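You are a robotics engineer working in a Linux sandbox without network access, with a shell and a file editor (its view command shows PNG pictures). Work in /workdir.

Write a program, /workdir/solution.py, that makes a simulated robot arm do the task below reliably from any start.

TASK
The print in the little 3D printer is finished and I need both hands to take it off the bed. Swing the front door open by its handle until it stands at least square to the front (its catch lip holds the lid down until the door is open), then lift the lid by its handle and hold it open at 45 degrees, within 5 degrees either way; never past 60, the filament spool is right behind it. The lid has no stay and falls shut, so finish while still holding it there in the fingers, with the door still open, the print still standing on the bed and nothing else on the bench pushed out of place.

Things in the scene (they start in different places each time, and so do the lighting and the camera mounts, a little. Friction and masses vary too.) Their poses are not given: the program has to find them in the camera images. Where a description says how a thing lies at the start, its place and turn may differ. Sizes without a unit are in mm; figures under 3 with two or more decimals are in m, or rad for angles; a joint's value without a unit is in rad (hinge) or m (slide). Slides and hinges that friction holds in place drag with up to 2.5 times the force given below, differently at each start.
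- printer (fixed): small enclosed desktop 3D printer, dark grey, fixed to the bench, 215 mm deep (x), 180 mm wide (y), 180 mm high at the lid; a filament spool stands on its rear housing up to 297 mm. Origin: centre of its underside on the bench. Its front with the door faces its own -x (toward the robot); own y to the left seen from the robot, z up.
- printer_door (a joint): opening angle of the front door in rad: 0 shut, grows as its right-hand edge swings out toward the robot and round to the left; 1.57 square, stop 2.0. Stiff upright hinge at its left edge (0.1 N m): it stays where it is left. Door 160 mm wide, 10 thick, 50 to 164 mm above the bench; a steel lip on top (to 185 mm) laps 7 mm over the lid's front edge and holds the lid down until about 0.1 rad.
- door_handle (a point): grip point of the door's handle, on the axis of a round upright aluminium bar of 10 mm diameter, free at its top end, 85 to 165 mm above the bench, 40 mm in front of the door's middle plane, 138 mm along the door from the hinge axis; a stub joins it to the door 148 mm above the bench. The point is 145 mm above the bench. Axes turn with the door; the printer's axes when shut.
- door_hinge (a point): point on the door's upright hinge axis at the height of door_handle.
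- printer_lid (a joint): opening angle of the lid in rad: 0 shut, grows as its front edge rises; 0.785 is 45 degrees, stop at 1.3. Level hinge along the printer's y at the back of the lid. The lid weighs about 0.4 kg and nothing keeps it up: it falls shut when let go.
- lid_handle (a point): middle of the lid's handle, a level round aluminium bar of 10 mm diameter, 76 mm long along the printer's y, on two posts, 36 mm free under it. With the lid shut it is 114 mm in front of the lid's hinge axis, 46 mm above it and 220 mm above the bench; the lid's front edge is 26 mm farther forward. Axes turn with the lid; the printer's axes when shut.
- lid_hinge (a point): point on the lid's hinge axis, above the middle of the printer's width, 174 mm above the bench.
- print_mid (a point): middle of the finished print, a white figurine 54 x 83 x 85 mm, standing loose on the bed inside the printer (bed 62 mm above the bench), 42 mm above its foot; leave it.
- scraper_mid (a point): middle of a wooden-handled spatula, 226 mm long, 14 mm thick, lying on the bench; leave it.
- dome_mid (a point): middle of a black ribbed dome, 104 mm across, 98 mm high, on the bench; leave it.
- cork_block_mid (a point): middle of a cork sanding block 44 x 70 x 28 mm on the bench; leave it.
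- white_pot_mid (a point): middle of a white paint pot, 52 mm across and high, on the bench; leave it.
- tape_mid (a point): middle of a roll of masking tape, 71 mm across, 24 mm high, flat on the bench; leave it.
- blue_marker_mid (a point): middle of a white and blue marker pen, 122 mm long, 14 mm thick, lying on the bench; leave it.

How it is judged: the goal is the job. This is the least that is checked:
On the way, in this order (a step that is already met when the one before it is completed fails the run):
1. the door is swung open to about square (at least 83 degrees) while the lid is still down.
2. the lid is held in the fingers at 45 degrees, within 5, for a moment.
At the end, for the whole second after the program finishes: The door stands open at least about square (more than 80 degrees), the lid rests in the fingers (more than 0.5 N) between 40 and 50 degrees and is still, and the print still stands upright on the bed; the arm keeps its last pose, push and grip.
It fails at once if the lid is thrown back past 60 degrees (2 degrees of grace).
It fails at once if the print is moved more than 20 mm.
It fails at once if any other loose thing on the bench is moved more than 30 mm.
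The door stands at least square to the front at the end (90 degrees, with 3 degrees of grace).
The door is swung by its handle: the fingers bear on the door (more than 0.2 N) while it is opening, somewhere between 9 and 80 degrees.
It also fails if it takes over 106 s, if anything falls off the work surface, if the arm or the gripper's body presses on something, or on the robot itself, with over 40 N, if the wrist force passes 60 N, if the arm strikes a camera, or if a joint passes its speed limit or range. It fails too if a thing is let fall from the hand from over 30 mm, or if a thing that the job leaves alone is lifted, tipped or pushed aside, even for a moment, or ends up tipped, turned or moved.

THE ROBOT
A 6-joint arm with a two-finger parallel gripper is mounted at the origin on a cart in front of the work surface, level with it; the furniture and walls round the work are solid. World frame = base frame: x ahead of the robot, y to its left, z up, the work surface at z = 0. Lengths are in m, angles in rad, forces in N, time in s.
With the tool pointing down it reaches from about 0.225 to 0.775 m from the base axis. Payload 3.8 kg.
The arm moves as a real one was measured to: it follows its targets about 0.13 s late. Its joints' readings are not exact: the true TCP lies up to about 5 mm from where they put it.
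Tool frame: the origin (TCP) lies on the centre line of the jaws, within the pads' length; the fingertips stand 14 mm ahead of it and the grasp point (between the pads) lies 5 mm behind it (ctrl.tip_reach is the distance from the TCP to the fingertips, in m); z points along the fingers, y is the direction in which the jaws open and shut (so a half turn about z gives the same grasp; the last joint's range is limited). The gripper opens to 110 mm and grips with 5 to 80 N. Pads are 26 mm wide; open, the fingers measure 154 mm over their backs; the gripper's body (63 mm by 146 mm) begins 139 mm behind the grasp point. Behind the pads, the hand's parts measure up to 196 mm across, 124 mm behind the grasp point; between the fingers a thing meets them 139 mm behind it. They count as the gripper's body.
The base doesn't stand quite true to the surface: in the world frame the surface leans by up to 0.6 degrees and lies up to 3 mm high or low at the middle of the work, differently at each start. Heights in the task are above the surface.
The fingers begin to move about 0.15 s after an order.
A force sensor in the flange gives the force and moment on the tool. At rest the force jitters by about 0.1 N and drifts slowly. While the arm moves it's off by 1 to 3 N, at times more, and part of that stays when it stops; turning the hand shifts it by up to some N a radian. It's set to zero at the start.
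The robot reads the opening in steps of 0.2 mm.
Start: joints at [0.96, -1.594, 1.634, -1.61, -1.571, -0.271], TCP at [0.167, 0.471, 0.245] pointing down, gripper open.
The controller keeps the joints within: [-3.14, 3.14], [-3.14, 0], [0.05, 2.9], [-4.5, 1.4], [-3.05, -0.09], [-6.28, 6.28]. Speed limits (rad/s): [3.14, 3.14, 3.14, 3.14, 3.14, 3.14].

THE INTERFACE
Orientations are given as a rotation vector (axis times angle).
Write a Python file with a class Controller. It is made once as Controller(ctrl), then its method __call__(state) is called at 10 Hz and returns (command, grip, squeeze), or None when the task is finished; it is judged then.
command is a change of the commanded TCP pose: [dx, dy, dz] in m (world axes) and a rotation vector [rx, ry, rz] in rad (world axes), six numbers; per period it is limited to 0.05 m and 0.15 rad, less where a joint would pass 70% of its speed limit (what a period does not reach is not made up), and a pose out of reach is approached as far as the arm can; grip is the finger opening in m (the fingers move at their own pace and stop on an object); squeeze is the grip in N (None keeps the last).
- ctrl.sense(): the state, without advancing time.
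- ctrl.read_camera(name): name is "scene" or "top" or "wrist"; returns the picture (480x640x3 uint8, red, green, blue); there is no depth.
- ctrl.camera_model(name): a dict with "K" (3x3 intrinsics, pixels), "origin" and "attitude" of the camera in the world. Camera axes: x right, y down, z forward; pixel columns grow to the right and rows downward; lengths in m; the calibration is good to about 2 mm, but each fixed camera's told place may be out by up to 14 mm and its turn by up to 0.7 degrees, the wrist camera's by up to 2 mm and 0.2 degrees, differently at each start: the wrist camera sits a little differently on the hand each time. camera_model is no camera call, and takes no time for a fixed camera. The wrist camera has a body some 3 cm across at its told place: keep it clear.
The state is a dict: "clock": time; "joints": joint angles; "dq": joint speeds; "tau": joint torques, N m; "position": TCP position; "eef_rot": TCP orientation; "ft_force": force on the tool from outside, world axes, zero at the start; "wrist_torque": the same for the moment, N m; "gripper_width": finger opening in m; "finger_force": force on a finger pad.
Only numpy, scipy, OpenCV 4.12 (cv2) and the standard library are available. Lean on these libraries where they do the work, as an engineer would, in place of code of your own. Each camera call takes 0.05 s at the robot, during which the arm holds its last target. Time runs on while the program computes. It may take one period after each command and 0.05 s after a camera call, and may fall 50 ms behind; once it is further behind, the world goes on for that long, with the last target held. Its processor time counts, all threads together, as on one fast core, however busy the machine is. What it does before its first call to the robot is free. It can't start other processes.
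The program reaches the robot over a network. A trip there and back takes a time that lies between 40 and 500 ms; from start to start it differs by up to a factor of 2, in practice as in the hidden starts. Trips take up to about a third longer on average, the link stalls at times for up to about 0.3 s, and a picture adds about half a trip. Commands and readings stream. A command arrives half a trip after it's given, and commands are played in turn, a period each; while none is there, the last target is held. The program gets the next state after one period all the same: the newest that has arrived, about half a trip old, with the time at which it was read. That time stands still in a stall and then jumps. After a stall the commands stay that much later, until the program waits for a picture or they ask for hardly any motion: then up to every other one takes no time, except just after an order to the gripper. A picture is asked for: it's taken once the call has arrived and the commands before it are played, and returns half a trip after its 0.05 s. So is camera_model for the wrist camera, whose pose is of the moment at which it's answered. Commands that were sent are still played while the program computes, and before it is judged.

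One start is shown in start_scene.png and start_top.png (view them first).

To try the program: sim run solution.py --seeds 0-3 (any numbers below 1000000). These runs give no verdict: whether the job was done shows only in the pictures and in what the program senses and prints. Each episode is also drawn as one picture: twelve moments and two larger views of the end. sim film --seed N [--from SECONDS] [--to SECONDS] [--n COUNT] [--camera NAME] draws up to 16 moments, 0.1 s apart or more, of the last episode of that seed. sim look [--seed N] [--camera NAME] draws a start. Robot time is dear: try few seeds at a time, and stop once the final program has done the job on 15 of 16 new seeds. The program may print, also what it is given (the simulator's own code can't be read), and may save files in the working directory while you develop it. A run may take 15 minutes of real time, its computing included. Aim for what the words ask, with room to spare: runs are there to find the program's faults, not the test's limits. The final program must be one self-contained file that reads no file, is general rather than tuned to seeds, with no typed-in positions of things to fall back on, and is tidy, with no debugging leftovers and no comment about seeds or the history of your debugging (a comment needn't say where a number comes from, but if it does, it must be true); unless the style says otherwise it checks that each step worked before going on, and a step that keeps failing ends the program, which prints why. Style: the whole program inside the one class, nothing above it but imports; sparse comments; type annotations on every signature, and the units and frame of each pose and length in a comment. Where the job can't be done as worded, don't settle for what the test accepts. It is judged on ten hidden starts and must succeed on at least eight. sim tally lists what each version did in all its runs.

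View /workdir/start_scene.png

View /workdir/start_top.png

```bash
cd /workdir; ls -la; sim --help; sim run --help; sim look --help; sim film --help; nproc; python3 -V
```

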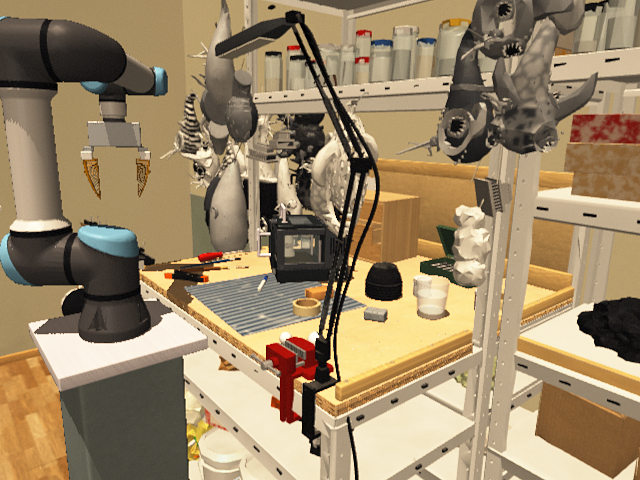

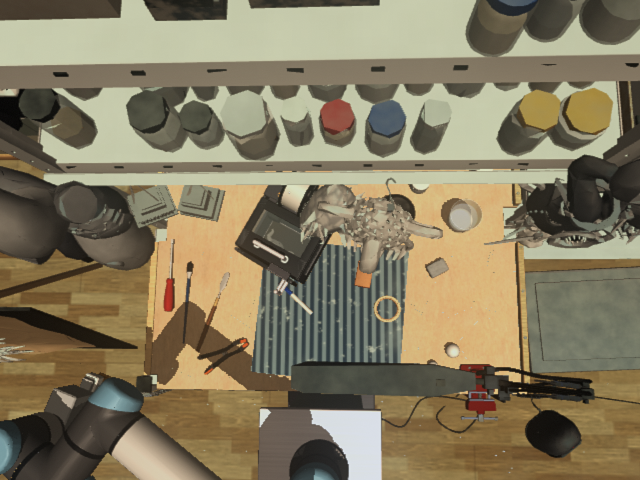

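```text
total 932
drwxr-xr-x  3 agent agent   4096 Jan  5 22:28 .
drwxr-xr-x 23 root  root    4096 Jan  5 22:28 ..
drwxr-xr-x  2 agent agent   4096 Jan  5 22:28 pics
-rw-r--r--  1 agent agent 536586 Jan  1  1970 start_scene.png
-rw-r--r--  1 agent agent 397959 Jan  1  1970 start_top.png
usage: sim [-h] {run,look,film,tally} ...

positional arguments:
  {run,look,film,tally}

options:
  -h, --help            show this help message and exit
usage: sim run [-h] [--seeds SEEDS] [--film] program

positional arguments:
  program

options:
  -h, --help     show this help message and exit
  --seeds SEEDS
  --film
usage: sim look [-h] [--seed SEED] [--camera CAMERA]

options:
  -h, --help       show this help message and exit
  --seed SEED
  --camera CAMERA
usage: sim film [-h] [--seed SEED] [--from START] [--to STOP] [--n N]
                [--camera CAMERA]

options:
  -h, --help       show this help message and exit
  --seed SEED
  --from START
  --to STOP
  --n N
  --camera CAMERA
4
Python 3.13.15
```

```bash
cd /workdir; for s in 0 1 2 3 4 5; do sim look --seed $s --camera top; done; sim look --seed 0 --camera wrist; sim look --seed 0; ls pics; python3 -c "import matplotlib; print(1)"; pip list 2>/dev/null
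```

```text
picture: /workdir/pics/look_1.png
picture: /workdir/pics/look_2.png
picture: /workdir/pics/look_3.png
picture: /workdir/pics/look_4.png
picture: /workdir/pics/look_5.png
picture: /workdir/pics/look_6.png
picture: /workdir/pics/look_7.png
picture: /workdir/pics/look_8.png
look_1.png
look_2.png
look_3.png
look_4.png
look_5.png
look_6.png
look_7.png
look_8.png
Traceback (most recent call last):
  File "<string>", line 1, in <module>
    import matplotlib; print(1)
    ^^^^^^^^^^^^^^^^^
ModuleNotFoundError: No module named 'matplotlib'
```

```bash
cd /workdir; python3 -c "
import cv2,numpy as np
I=[cv2.imread(f'pics/look_{i}.png') for i in range(1,9)]
print([i.shape for i in I])
cv2.imwrite('m.png',np.vstack([np.hstack(I[0:3]),np.hstack(I[3:6])]))"
```

View /workdir/m.png

View /workdir/pics/look_7.png

View /workdir/pics/look_8.png

```text
[(480, 640, 3), (480, 640, 3), (480, 640, 3), (480, 640, 3), (480, 640, 3), (480, 640, 3), (480, 640, 3), (480, 640, 3)]
```

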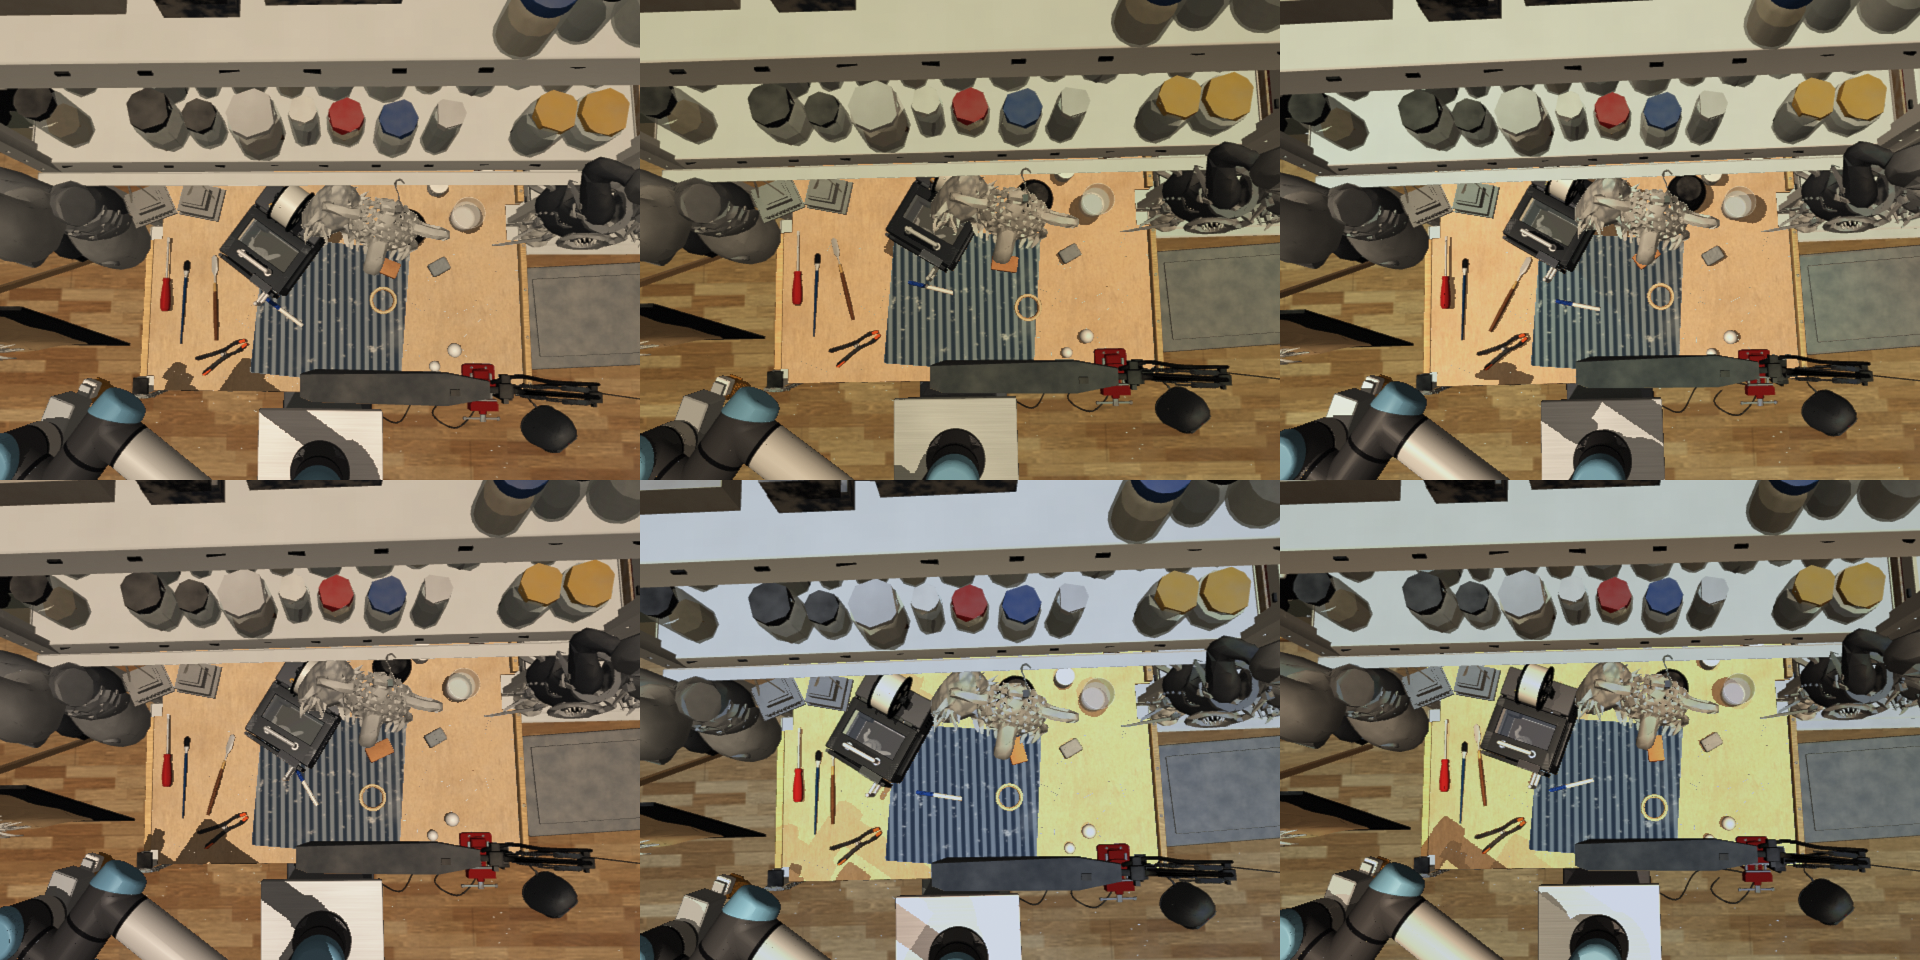

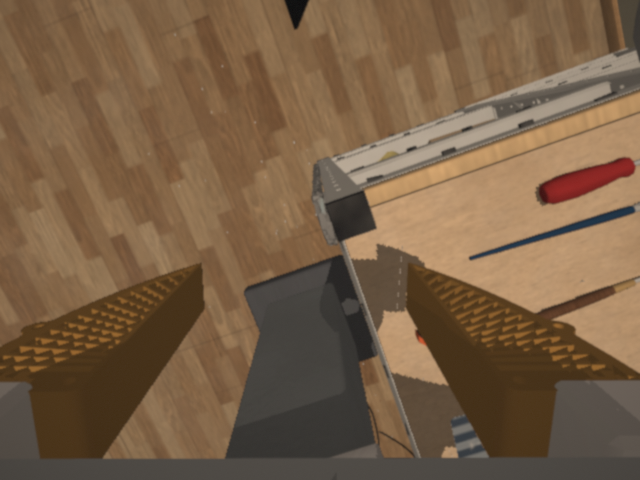

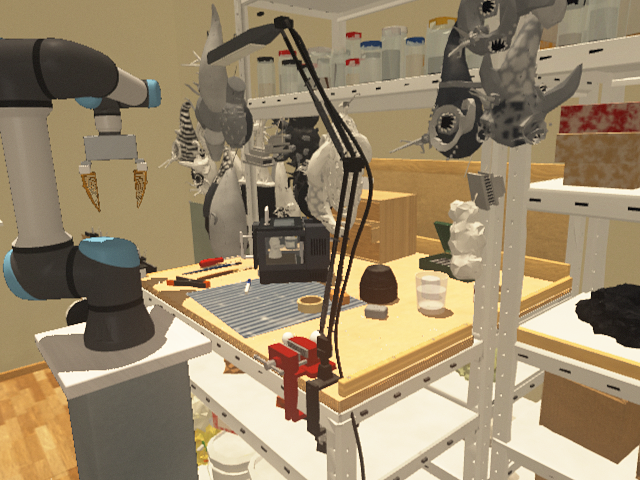

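```bash
cd /workdir; mkdir -p d; cat > probe0.py <<'E'
import numpy as np, cv2, pickle, time
class Controller:
    def __init__(s, ctrl):
        s.c=ctrl
        print([a for a in dir(ctrl) if not a.startswith('_')], ctrl.tip_reach)
    def __call__(s, st):
        np.set_printoptions(precision=4,suppress=True)
        print(st)
        D={'st':st}
        for n in ('scene','top','wrist'):
            D[n]=(s.c.read_camera(n), s.c.camera_model(n)); print(n,D[n][1], s.c.sense()['clock'])
        pickle.dump(D,open(f'd/p0_{int(D["top"][0].sum())}.pkl','wb'))
        return None
E
sim run probe0.py --seeds 0-1; ls d
```

```text
seed 0: ran (3.98 s)
  peaks (forces smoothed over 0.04 s; joint_speed as a share of its limit): {'wrist_N': 0.04, 'joint_speed': 0.0}
  printed:
    ['Unreachable', 'camera_model', 'read_camera', 'sense', 'tip_reach'] 0.014
    {'clock': 0.0, 'joints': array([ 0.9597, -1.5943,  1.6338, -1.6103, -1.5708, -0.2713]), 'dq': array([ 0.0005, -0.0002, -0.0012,  0.0001, -0.0009, -0.0001]), 'tau': array([  0.0049, -23.7071, -24.5301,  -2.8065,  -0.0263,   0.0079]), 'position': array([0.1666, 0.4714, 0.2451]), 'eef_rot': array([-1.8139,  2.5651, -0.    ]), 'ft_force': array([0., 0., 0.]), 'wrist_torque': array([-0.    , -0.0007,  0.0004]), 'finger_force': 0.0, 'gripper_width': 0.11049}
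    scene {'K': array([[477.7301,   0.    , 314.2911],
           [  0.    , 477.7301, 240.0358],
           [  0.    ,   0.    ,   1.    ]]), 'origin': array([-0.2925, -1.0937,  0.4502]), 'attitude': array([-1.6908,  0.6389, -0.4574])} 0.5
    top {'K': array([[542.2935,   0.    , 320.3827],
           [  0.    , 542.2935, 237.5328],
           [  0.    ,   0.    ,   1.    ]]), 'origin': array([ 0.4048, -0.0559,  1.4531]), 'attitude': array([-2.1252,  2.1378, -0.1041])} 1.25
    wrist {'K': array([[426.3921,   0.    , 316.2104],
           [  0.    , 426.3921, 242.1296],
           [  0.    ,   0.    ,   1.    ]]), 'origin': array([0.1962, 0.537 , 0.4526]), 'attitude': array([ 2.8807, -0.4957, -0.0565])} 2.4417
seed 1: ran (3.16 s)
  peaks (forces smoothed over 0.04 s; joint_speed as a share of its limit): {'wrist_N': 0.02, 'joint_speed': 0.0}
  printed:
    ['Unreachable', 'camera_model', 'read_camera', 'sense', 'tip_reach'] 0.014
    {'clock': 0.0, 'joints': array([ 0.9597, -1.5943,  1.6338, -1.6103, -1.5708, -0.2713]), 'dq': array([-0.0001,  0.0002, -0.0008, -0.0002,  0.0016,  0.0008]), 'tau': array([ -0.2246, -23.3176, -24.5552,  -2.8292,  -0.0125,   0.0184]), 'position': array([0.1666, 0.4714, 0.2451]), 'eef_rot': array([-1.8138,  2.5651, -0.    ]), 'ft_force': array([0., 0., 0.]), 'wrist_torque': array([0.0078, 0.0052, 0.003 ]), 'finger_force': 0.0, 'gripper_width': 0.11049}
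    scene {'K': array([[477.7301,   0.    , 314.2911],
           [  0.    , 477.7301, 240.0358],
           [  0.    ,   0.    ,   1.    ]]), 'origin': array([-0.2692, -1.0702,  0.4558]), 'attitude': array([-1.7134,  0.619 , -0.4784])} 0.3417
    top {'K': array([[542.2935,   0.    , 320.3827],
           [  0.    , 542.2935, 237.5328],
           [  0.    ,   0.    ,   1.    ]]), 'origin': array([ 0.4063, -0.0547,  1.441 ]), 'attitude': array([-2.1279,  2.1736, -0.0752])} 0.875
    wrist {'K': array([[426.3921,   0.    , 316.2104],
           [  0.    , 426.3921, 242.1296],
           [  0.    ,   0.    ,   1.    ]]), 'origin': array([0.1962, 0.537 , 0.4526]), 'attitude': array([ 2.8807, -0.4957, -0.0565])} 1.7083
2 run
p0_101593807.pkl
p0_105585031.pkl
```

```bash
cd /workdir; cat > geo.py <<'E'
import numpy as np, pickle, glob, cv2
from scipy.spatial.transform import Rotation as R
np.set_printoptions(precision=4,suppress=True,linewidth=160)
d=[0.1625,0,0,0.1333,0.0997,0.0996];a=[0,-0.425,-0.3922,0,0,0];al=[np.pi/2,0,0,np.pi/2,-np.pi/2,0]
def fks(q):
    T=np.diag([-1.,-1,1,1]);o=[]
    for i in range(6):
        c,s,ca,sa=np.cos(q[i]),np.sin(q[i]),np.cos(al[i]),np.sin(al[i])
        T=T@np.array([[c,-s*ca,s*sa,a[i]*c],[s,c*ca,-c*sa,a[i]*s],[0,sa,ca,d[i]],[0,0,0,1]]);o.append(T)
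    return o
def ray(m,uv):
    v=R.from_rotvec(m['attitude']).apply(np.linalg.solve(m['K'],[*uv,1]));return m['origin'],v/np.linalg.norm(v)
def tri(rs):
    A=sum(np.eye(3)-np.outer(v,v) for o,v in rs);b=sum((np.eye(3)-np.outer(v,v))@o for o,v in rs);p=np.linalg.solve(A,b)
    return p,[round(float(np.linalg.norm(np.cross(p-o,v))),3) for o,v in rs]
def onz(m,uv,z):
    o,v=ray(m,uv);return o+v*(z-o[2])/v[2]
def proj(m,P):
    c=R.from_rotvec(m['attitude']).inv().apply(np.array(P)-m['origin'])@m['K'].T;return c[...,:2]/c[...,2:]
E
cat > t.py <<'E'
from geo import *
for f in glob.glob('d/p0*'):
    D=pickle.load(open(f,'rb'))
    if abs(D['top'][1]['origin'][2]-1.4531)<1e-3:break
st=D['st'];T=fks(st['joints'])[-1];print(T);Rt=R.from_rotvec(st['eef_rot']);print(Rt.as_matrix(),T[:3,:3].T@(st['position']-T[:3,3]),T[:3,:3].T@Rt.as_matrix())
m=D['wrist'][1];print(Rt.inv().apply(m['origin']-st['position']),(Rt.inv()*R.from_rotvec(m['attitude'])).as_matrix())
S,Tp=D['scene'][1],D['top'][1]
print('lamp tip',tri([ray(S,(210,58)),ray(Tp,(302,387))]))
print('lamp joint',tri([ray(S,(283,23)),ray(Tp,(505,387))]))
print('lid handle',onz(Tp,(240,256),.22),onz(Tp,(269,273),.22))
print('fig',tri([ray(S,(340,105)),ray(Tp,(400,182))]))
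cv2.imwrite('a.png',cv2.resize(D['scene'][0][0:340,130:450,::-1],None,fx=3.5,fy=3.5,interpolation=cv2.INTER_CUBIC))
cv2.imwrite('b.png',cv2.resize(D['top'][0][150:410,120:470,::-1],None,fx=4,fy=4,interpolation=cv2.INTER_CUBIC))
E
python3 t.py
```

View /workdir/a.png

View /workdir/b.png

```text
[[ 0.9428 -0.3333  0.      0.1672]
 [-0.3333 -0.9428  0.      0.4709]
 [ 0.     -0.     -1.      0.4723]
 [ 0.      0.      0.      1.    ]]
[[-0.3333 -0.9428  0.    ]
 [-0.9428  0.3333  0.    ]
 [-0.     -0.     -1.    ]] [-0.0006 -0.0003  0.2272] [[ 0. -1.  0.]
 [ 1.  0. -0.]
 [ 0.  0.  1.]]
[-0.0717 -0.006  -0.2075] [[ 0.0011  0.9756  0.2196]
 [-1.      0.0009  0.0012]
 [ 0.001  -0.2196  0.9756]]
lamp tip (array([0.297 , 0.004 , 0.6455]), [0.001, 0.001])
lamp joint (array([ 0.3042, -0.2825,  0.6696]), [0.003, 0.003])
lid handle [0.5343 0.1783 0.22  ] [0.4948 0.1109 0.22  ]
fig (array([ 0.6113, -0.1423,  0.5338]), [0.022, 0.022])
```

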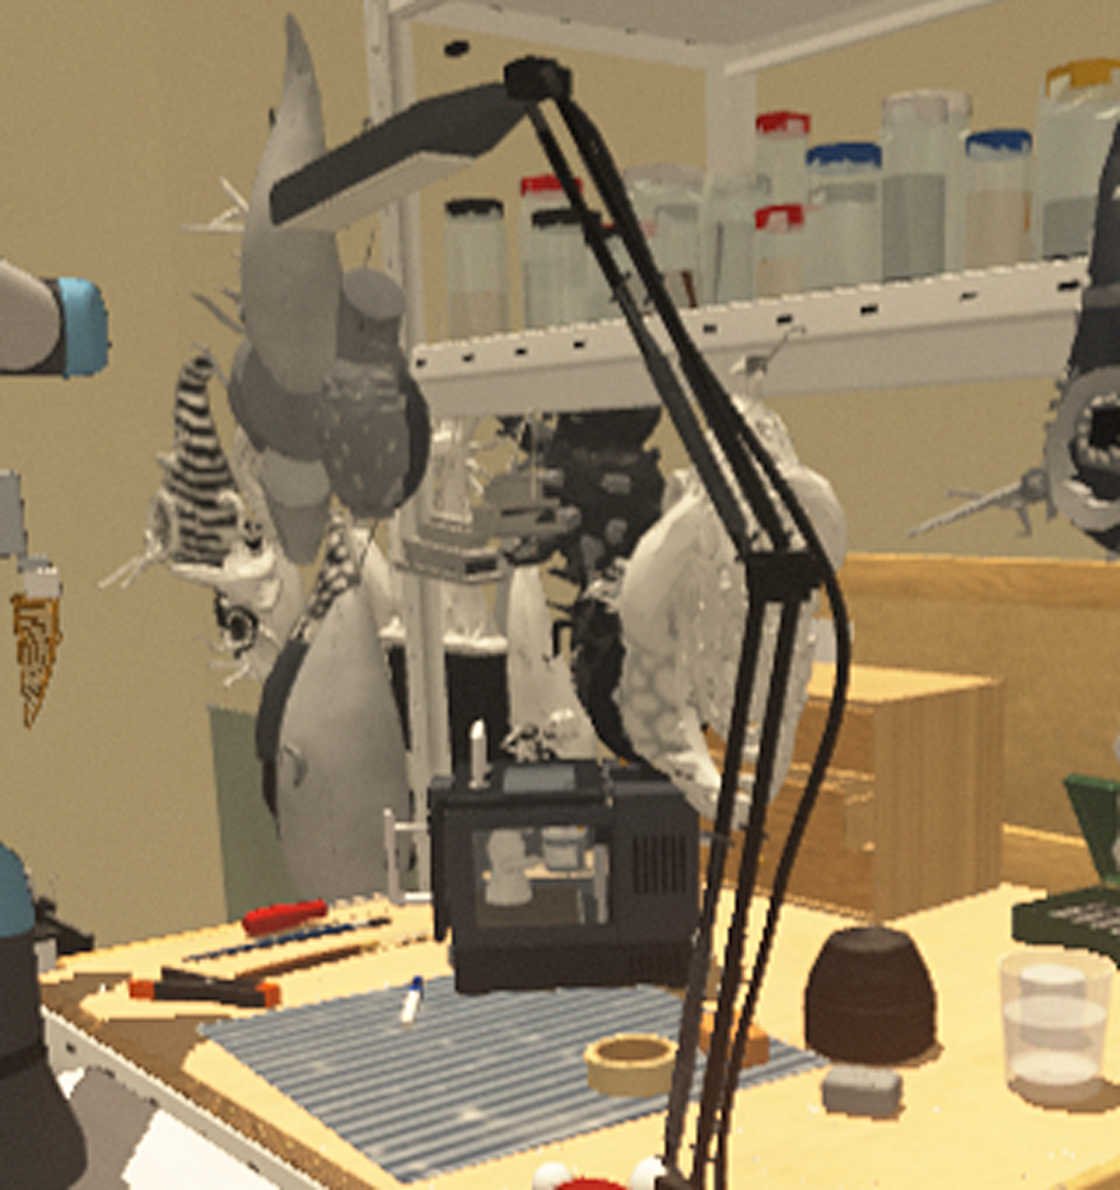

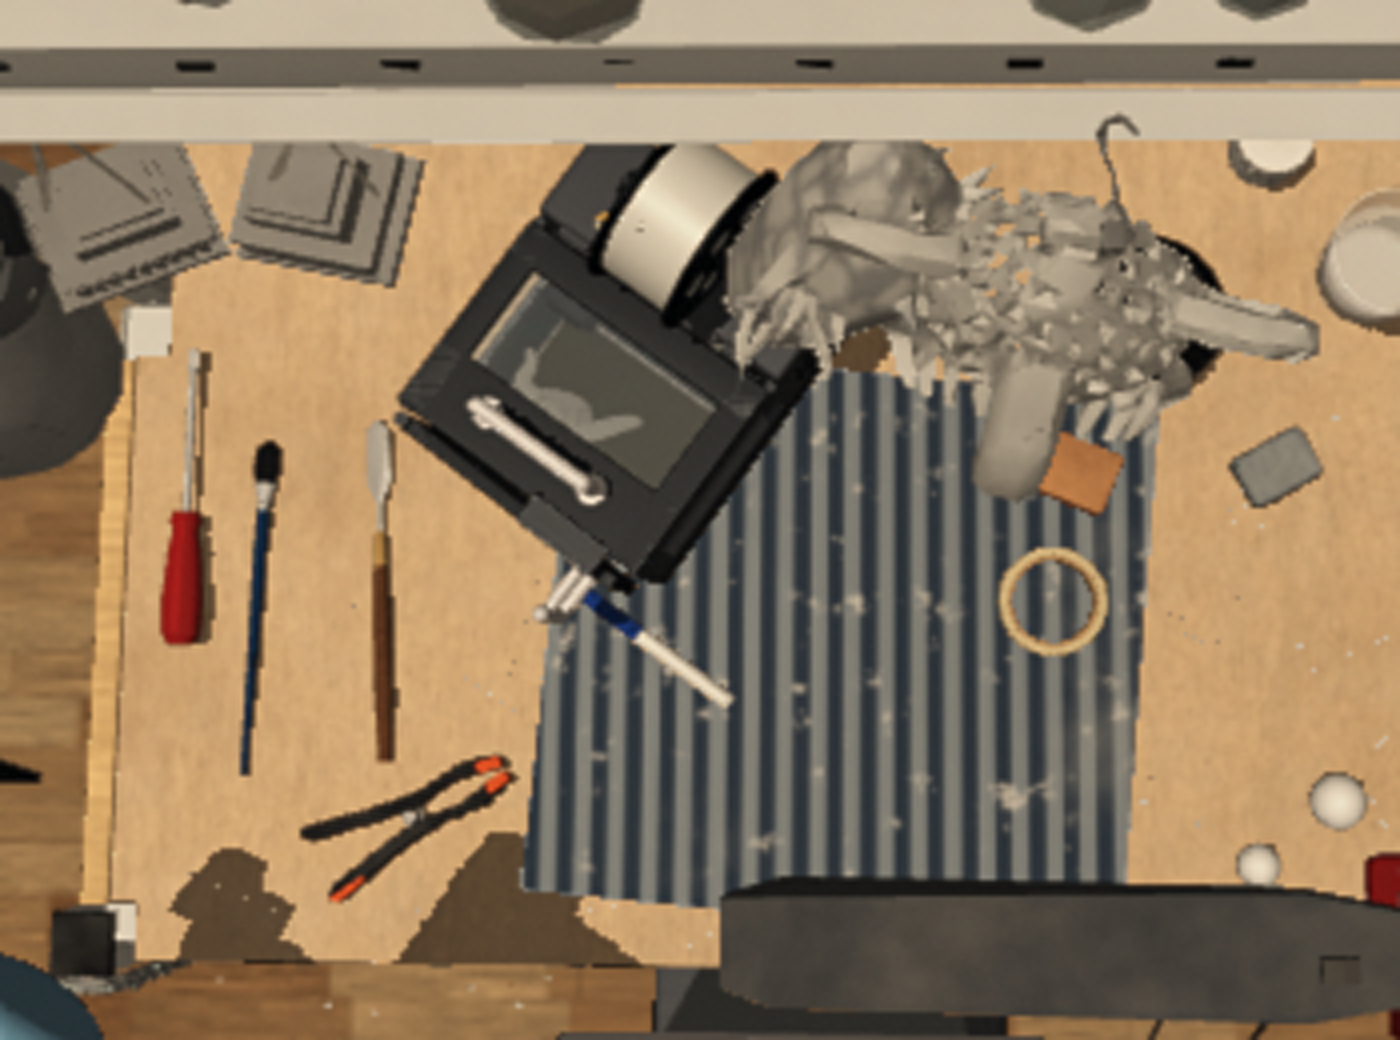

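```bash
cd /workdir; for s in $(seq 0 35); do f=$(sim look --seed $s --camera top | awk '{print $2}'); cp $f d/top_$s.png; done; python3 -c "
import cv2,numpy as np
I=[cv2.resize(cv2.imread(f'd/top_{i}.png')[160:340,160:380],None,fx=1.4,fy=1.4) for i in range(36)]
cv2.imwrite('m.png',np.vstack([np.hstack(I[k:k+6]) for k in range(0,36,6)]))"
```

View /workdir/m.png

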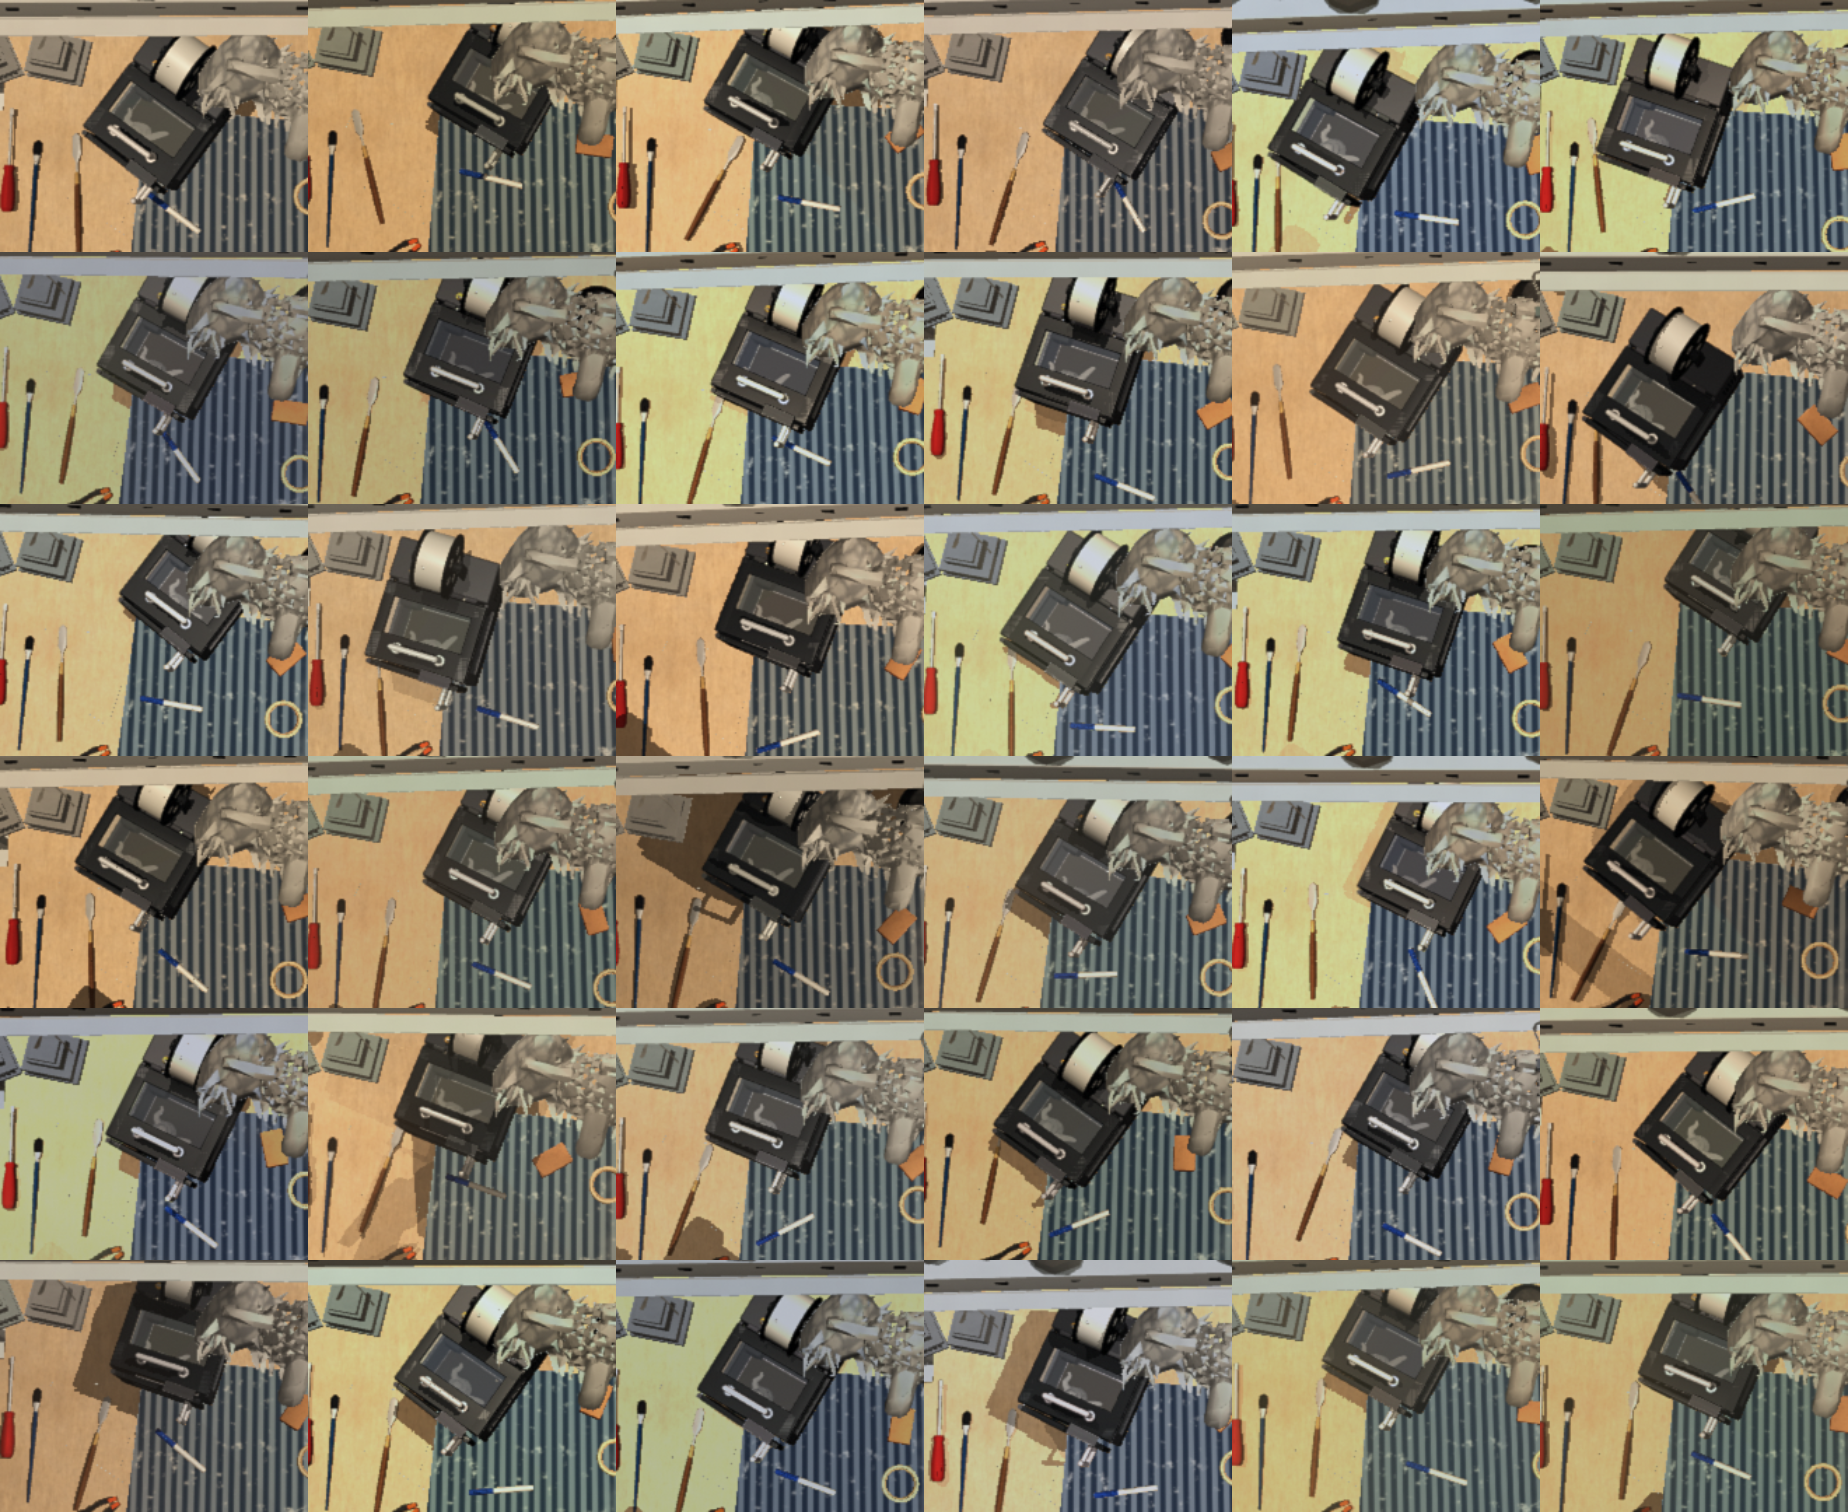

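```bash
cd /workdir; cat > t2.py <<'E'
from geo import *
import time
Ds=[pickle.load(open(f,'rb')) for f in glob.glob('d/p0*')]
D=[D for D in Ds if abs(D['top'][1]['origin'][2]-1.4531)<1e-3][0]
ref,m=D['top']
def coarse(img,m):
    step=.0025
    gx,gy=np.meshgrid(np.arange(.2,.85,step),np.arange(-.5,.5,step),indexing='ij')
    uv=proj(m,np.stack([gx,gy,0*gx+.22],-1).reshape(-1,3)).reshape(*gx.shape,2).astype(np.float32)
    plan=cv2.remap(img.max(2).astype(np.float32),uv,None,cv2.INTER_LINEAR)
    u,v=np.meshgrid(*[np.arange(-30,31)*step]*2,indexing='ij')
    best=[];M=None
    for yaw in np.radians(np.arange(-75,76,3)):
        x=u*np.cos(yaw)+v*np.sin(yaw);y=-u*np.sin(yaw)+v*np.cos(yaw)
        mask=((abs(x)<.022)&(abs(y)<.066)).astype(np.float32);n=mask.sum()
        t=(np.clip((.005-abs(x))/step+.5,0,1)*(abs(y)<.044)).astype(np.float32)
        s=cv2.matchTemplate(plan,t,cv2.TM_CCOEFF_NORMED,mask=mask);s=np.nan_to_num(s,nan=0,posinf=0,neginf=0)
        M=s if M is None else np.maximum(M,s)
        i,j=np.unravel_index(s.argmax(),s.shape);best.append((s[i,j],gx[i+30,j+30],gy[i+30,j+30],np.degrees(yaw),i,j))
    b=max(best);M[max(0,b[4]-16):b[4]+16,max(0,b[5]-16):b[5]+16]=0
    return np.array([*b[:4],M.max()])
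sift=cv2.SIFT_create();k0,d0=sift.detectAndCompute(ref,None);O=[]
for s in range(36):
    im=cv2.imread(f'd/top_{s}.png')[...,::-1].copy()
    msk=np.zeros((480,640),np.uint8);msk[170:400,130:540]=1
    k,dd=sift.detectAndCompute(im,msk);ms=[a for a,b in cv2.BFMatcher().knnMatch(dd,d0,k=2) if a.distance<.75*b.distance]
    H,_=cv2.estimateAffinePartial2D(np.float32([k[a.queryIdx].pt for a in ms]),np.float32([k0[a.trainIdx].pt for a in ms]))
    t=time.process_time();o=coarse(cv2.warpAffine(im,H,(640,480)),m);O.append(o);print(s,o,round(time.process_time()-t,2))
O=np.array(O);print(O.min(0),O.max(0));np.save('d/poses.npy',O)
E
python3 t2.py
```

```text
0 [  0.8764   0.5225   0.15   -36.       0.6279] 0.93
1 [  0.839    0.555    0.055  -33.       0.6193] 0.92
2 [  0.8347   0.565    0.1325 -30.       0.62  ] 0.91
3 [  0.8264   0.5175   0.08   -33.       0.6234] 0.92
4 [  0.8894   0.5175   0.205  -30.       0.6281] 0.91
5 [  0.8527   0.505    0.18   -21.       0.6615] 0.92
6 [  0.8447   0.535    0.1075 -30.       0.6092] 0.93
7 [  0.8627   0.5325   0.0875 -21.       0.6971] 0.94
8 [  0.8689   0.5325   0.105  -27.       0.582 ] 0.91
9 [  0.8393   0.525    0.1375 -18.       0.6967] 0.9
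10 [  0.8523   0.505    0.1225 -33.       0.6449] 0.92
11 [  0.8703   0.4825   0.2075 -33.       0.6044] 0.91
12 [  0.8481   0.575    0.07   -36.       0.6787] 0.92
13 [  0.845    0.49     0.185  -18.       0.6531] 0.9
14 [  0.8011   0.555    0.1    -24.       0.642 ] 0.9
15 [  0.861    0.52     0.155  -33.       0.6253] 0.91
16 [  0.8639   0.5175   0.1    -21.       0.5682] 0.9
17 [  0.7856   0.595    0.0625 -33.       0.6414] 0.9
18 [  0.8362   0.5625   0.1675 -30.       0.6556] 0.9
19 [  0.8524   0.545    0.0775 -30.       0.6456] 0.9
20 [  0.866    0.5475   0.1125 -30.       0.6699] 0.89
21 [  0.8709   0.5275   0.105  -30.       0.6367] 0.89
22 [  0.8783   0.54     0.0675 -27.       0.6383] 0.92
23 [  0.8844   0.5375   0.1925 -36.       0.5905] 0.91
24 [  0.8746   0.52     0.1025 -27.       0.6748] 0.91
25 [  0.8206   0.56     0.1175 -21.       0.6129] 0.92
26 [  0.8435   0.55     0.1225 -21.       0.6584] 0.92
27 [  0.8634   0.515    0.145  -36.       0.6638] 0.91
28 [  0.8403   0.545    0.065  -30.       0.6425] 0.91
29 [  0.8737   0.5275   0.1225 -39.       0.6532] 0.92
30 [  0.8132   0.5675   0.0925 -18.       0.6914] 0.92
31 [  0.8508   0.525    0.12   -36.       0.662 ] 0.93
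32 [  0.8754   0.5225   0.1275 -30.       0.6694] 0.94
33 [  0.8572   0.53     0.13   -24.       0.6432] 0.94
34 [  0.8845   0.56     0.1175 -30.       0.6953] 0.95
35 [  0.8446   0.56     0.1025 -24.       0.6226] 0.94
[  0.7856   0.4825   0.055  -39.       0.5682] [  0.8894   0.595    0.2075 -18.       0.6971]
```

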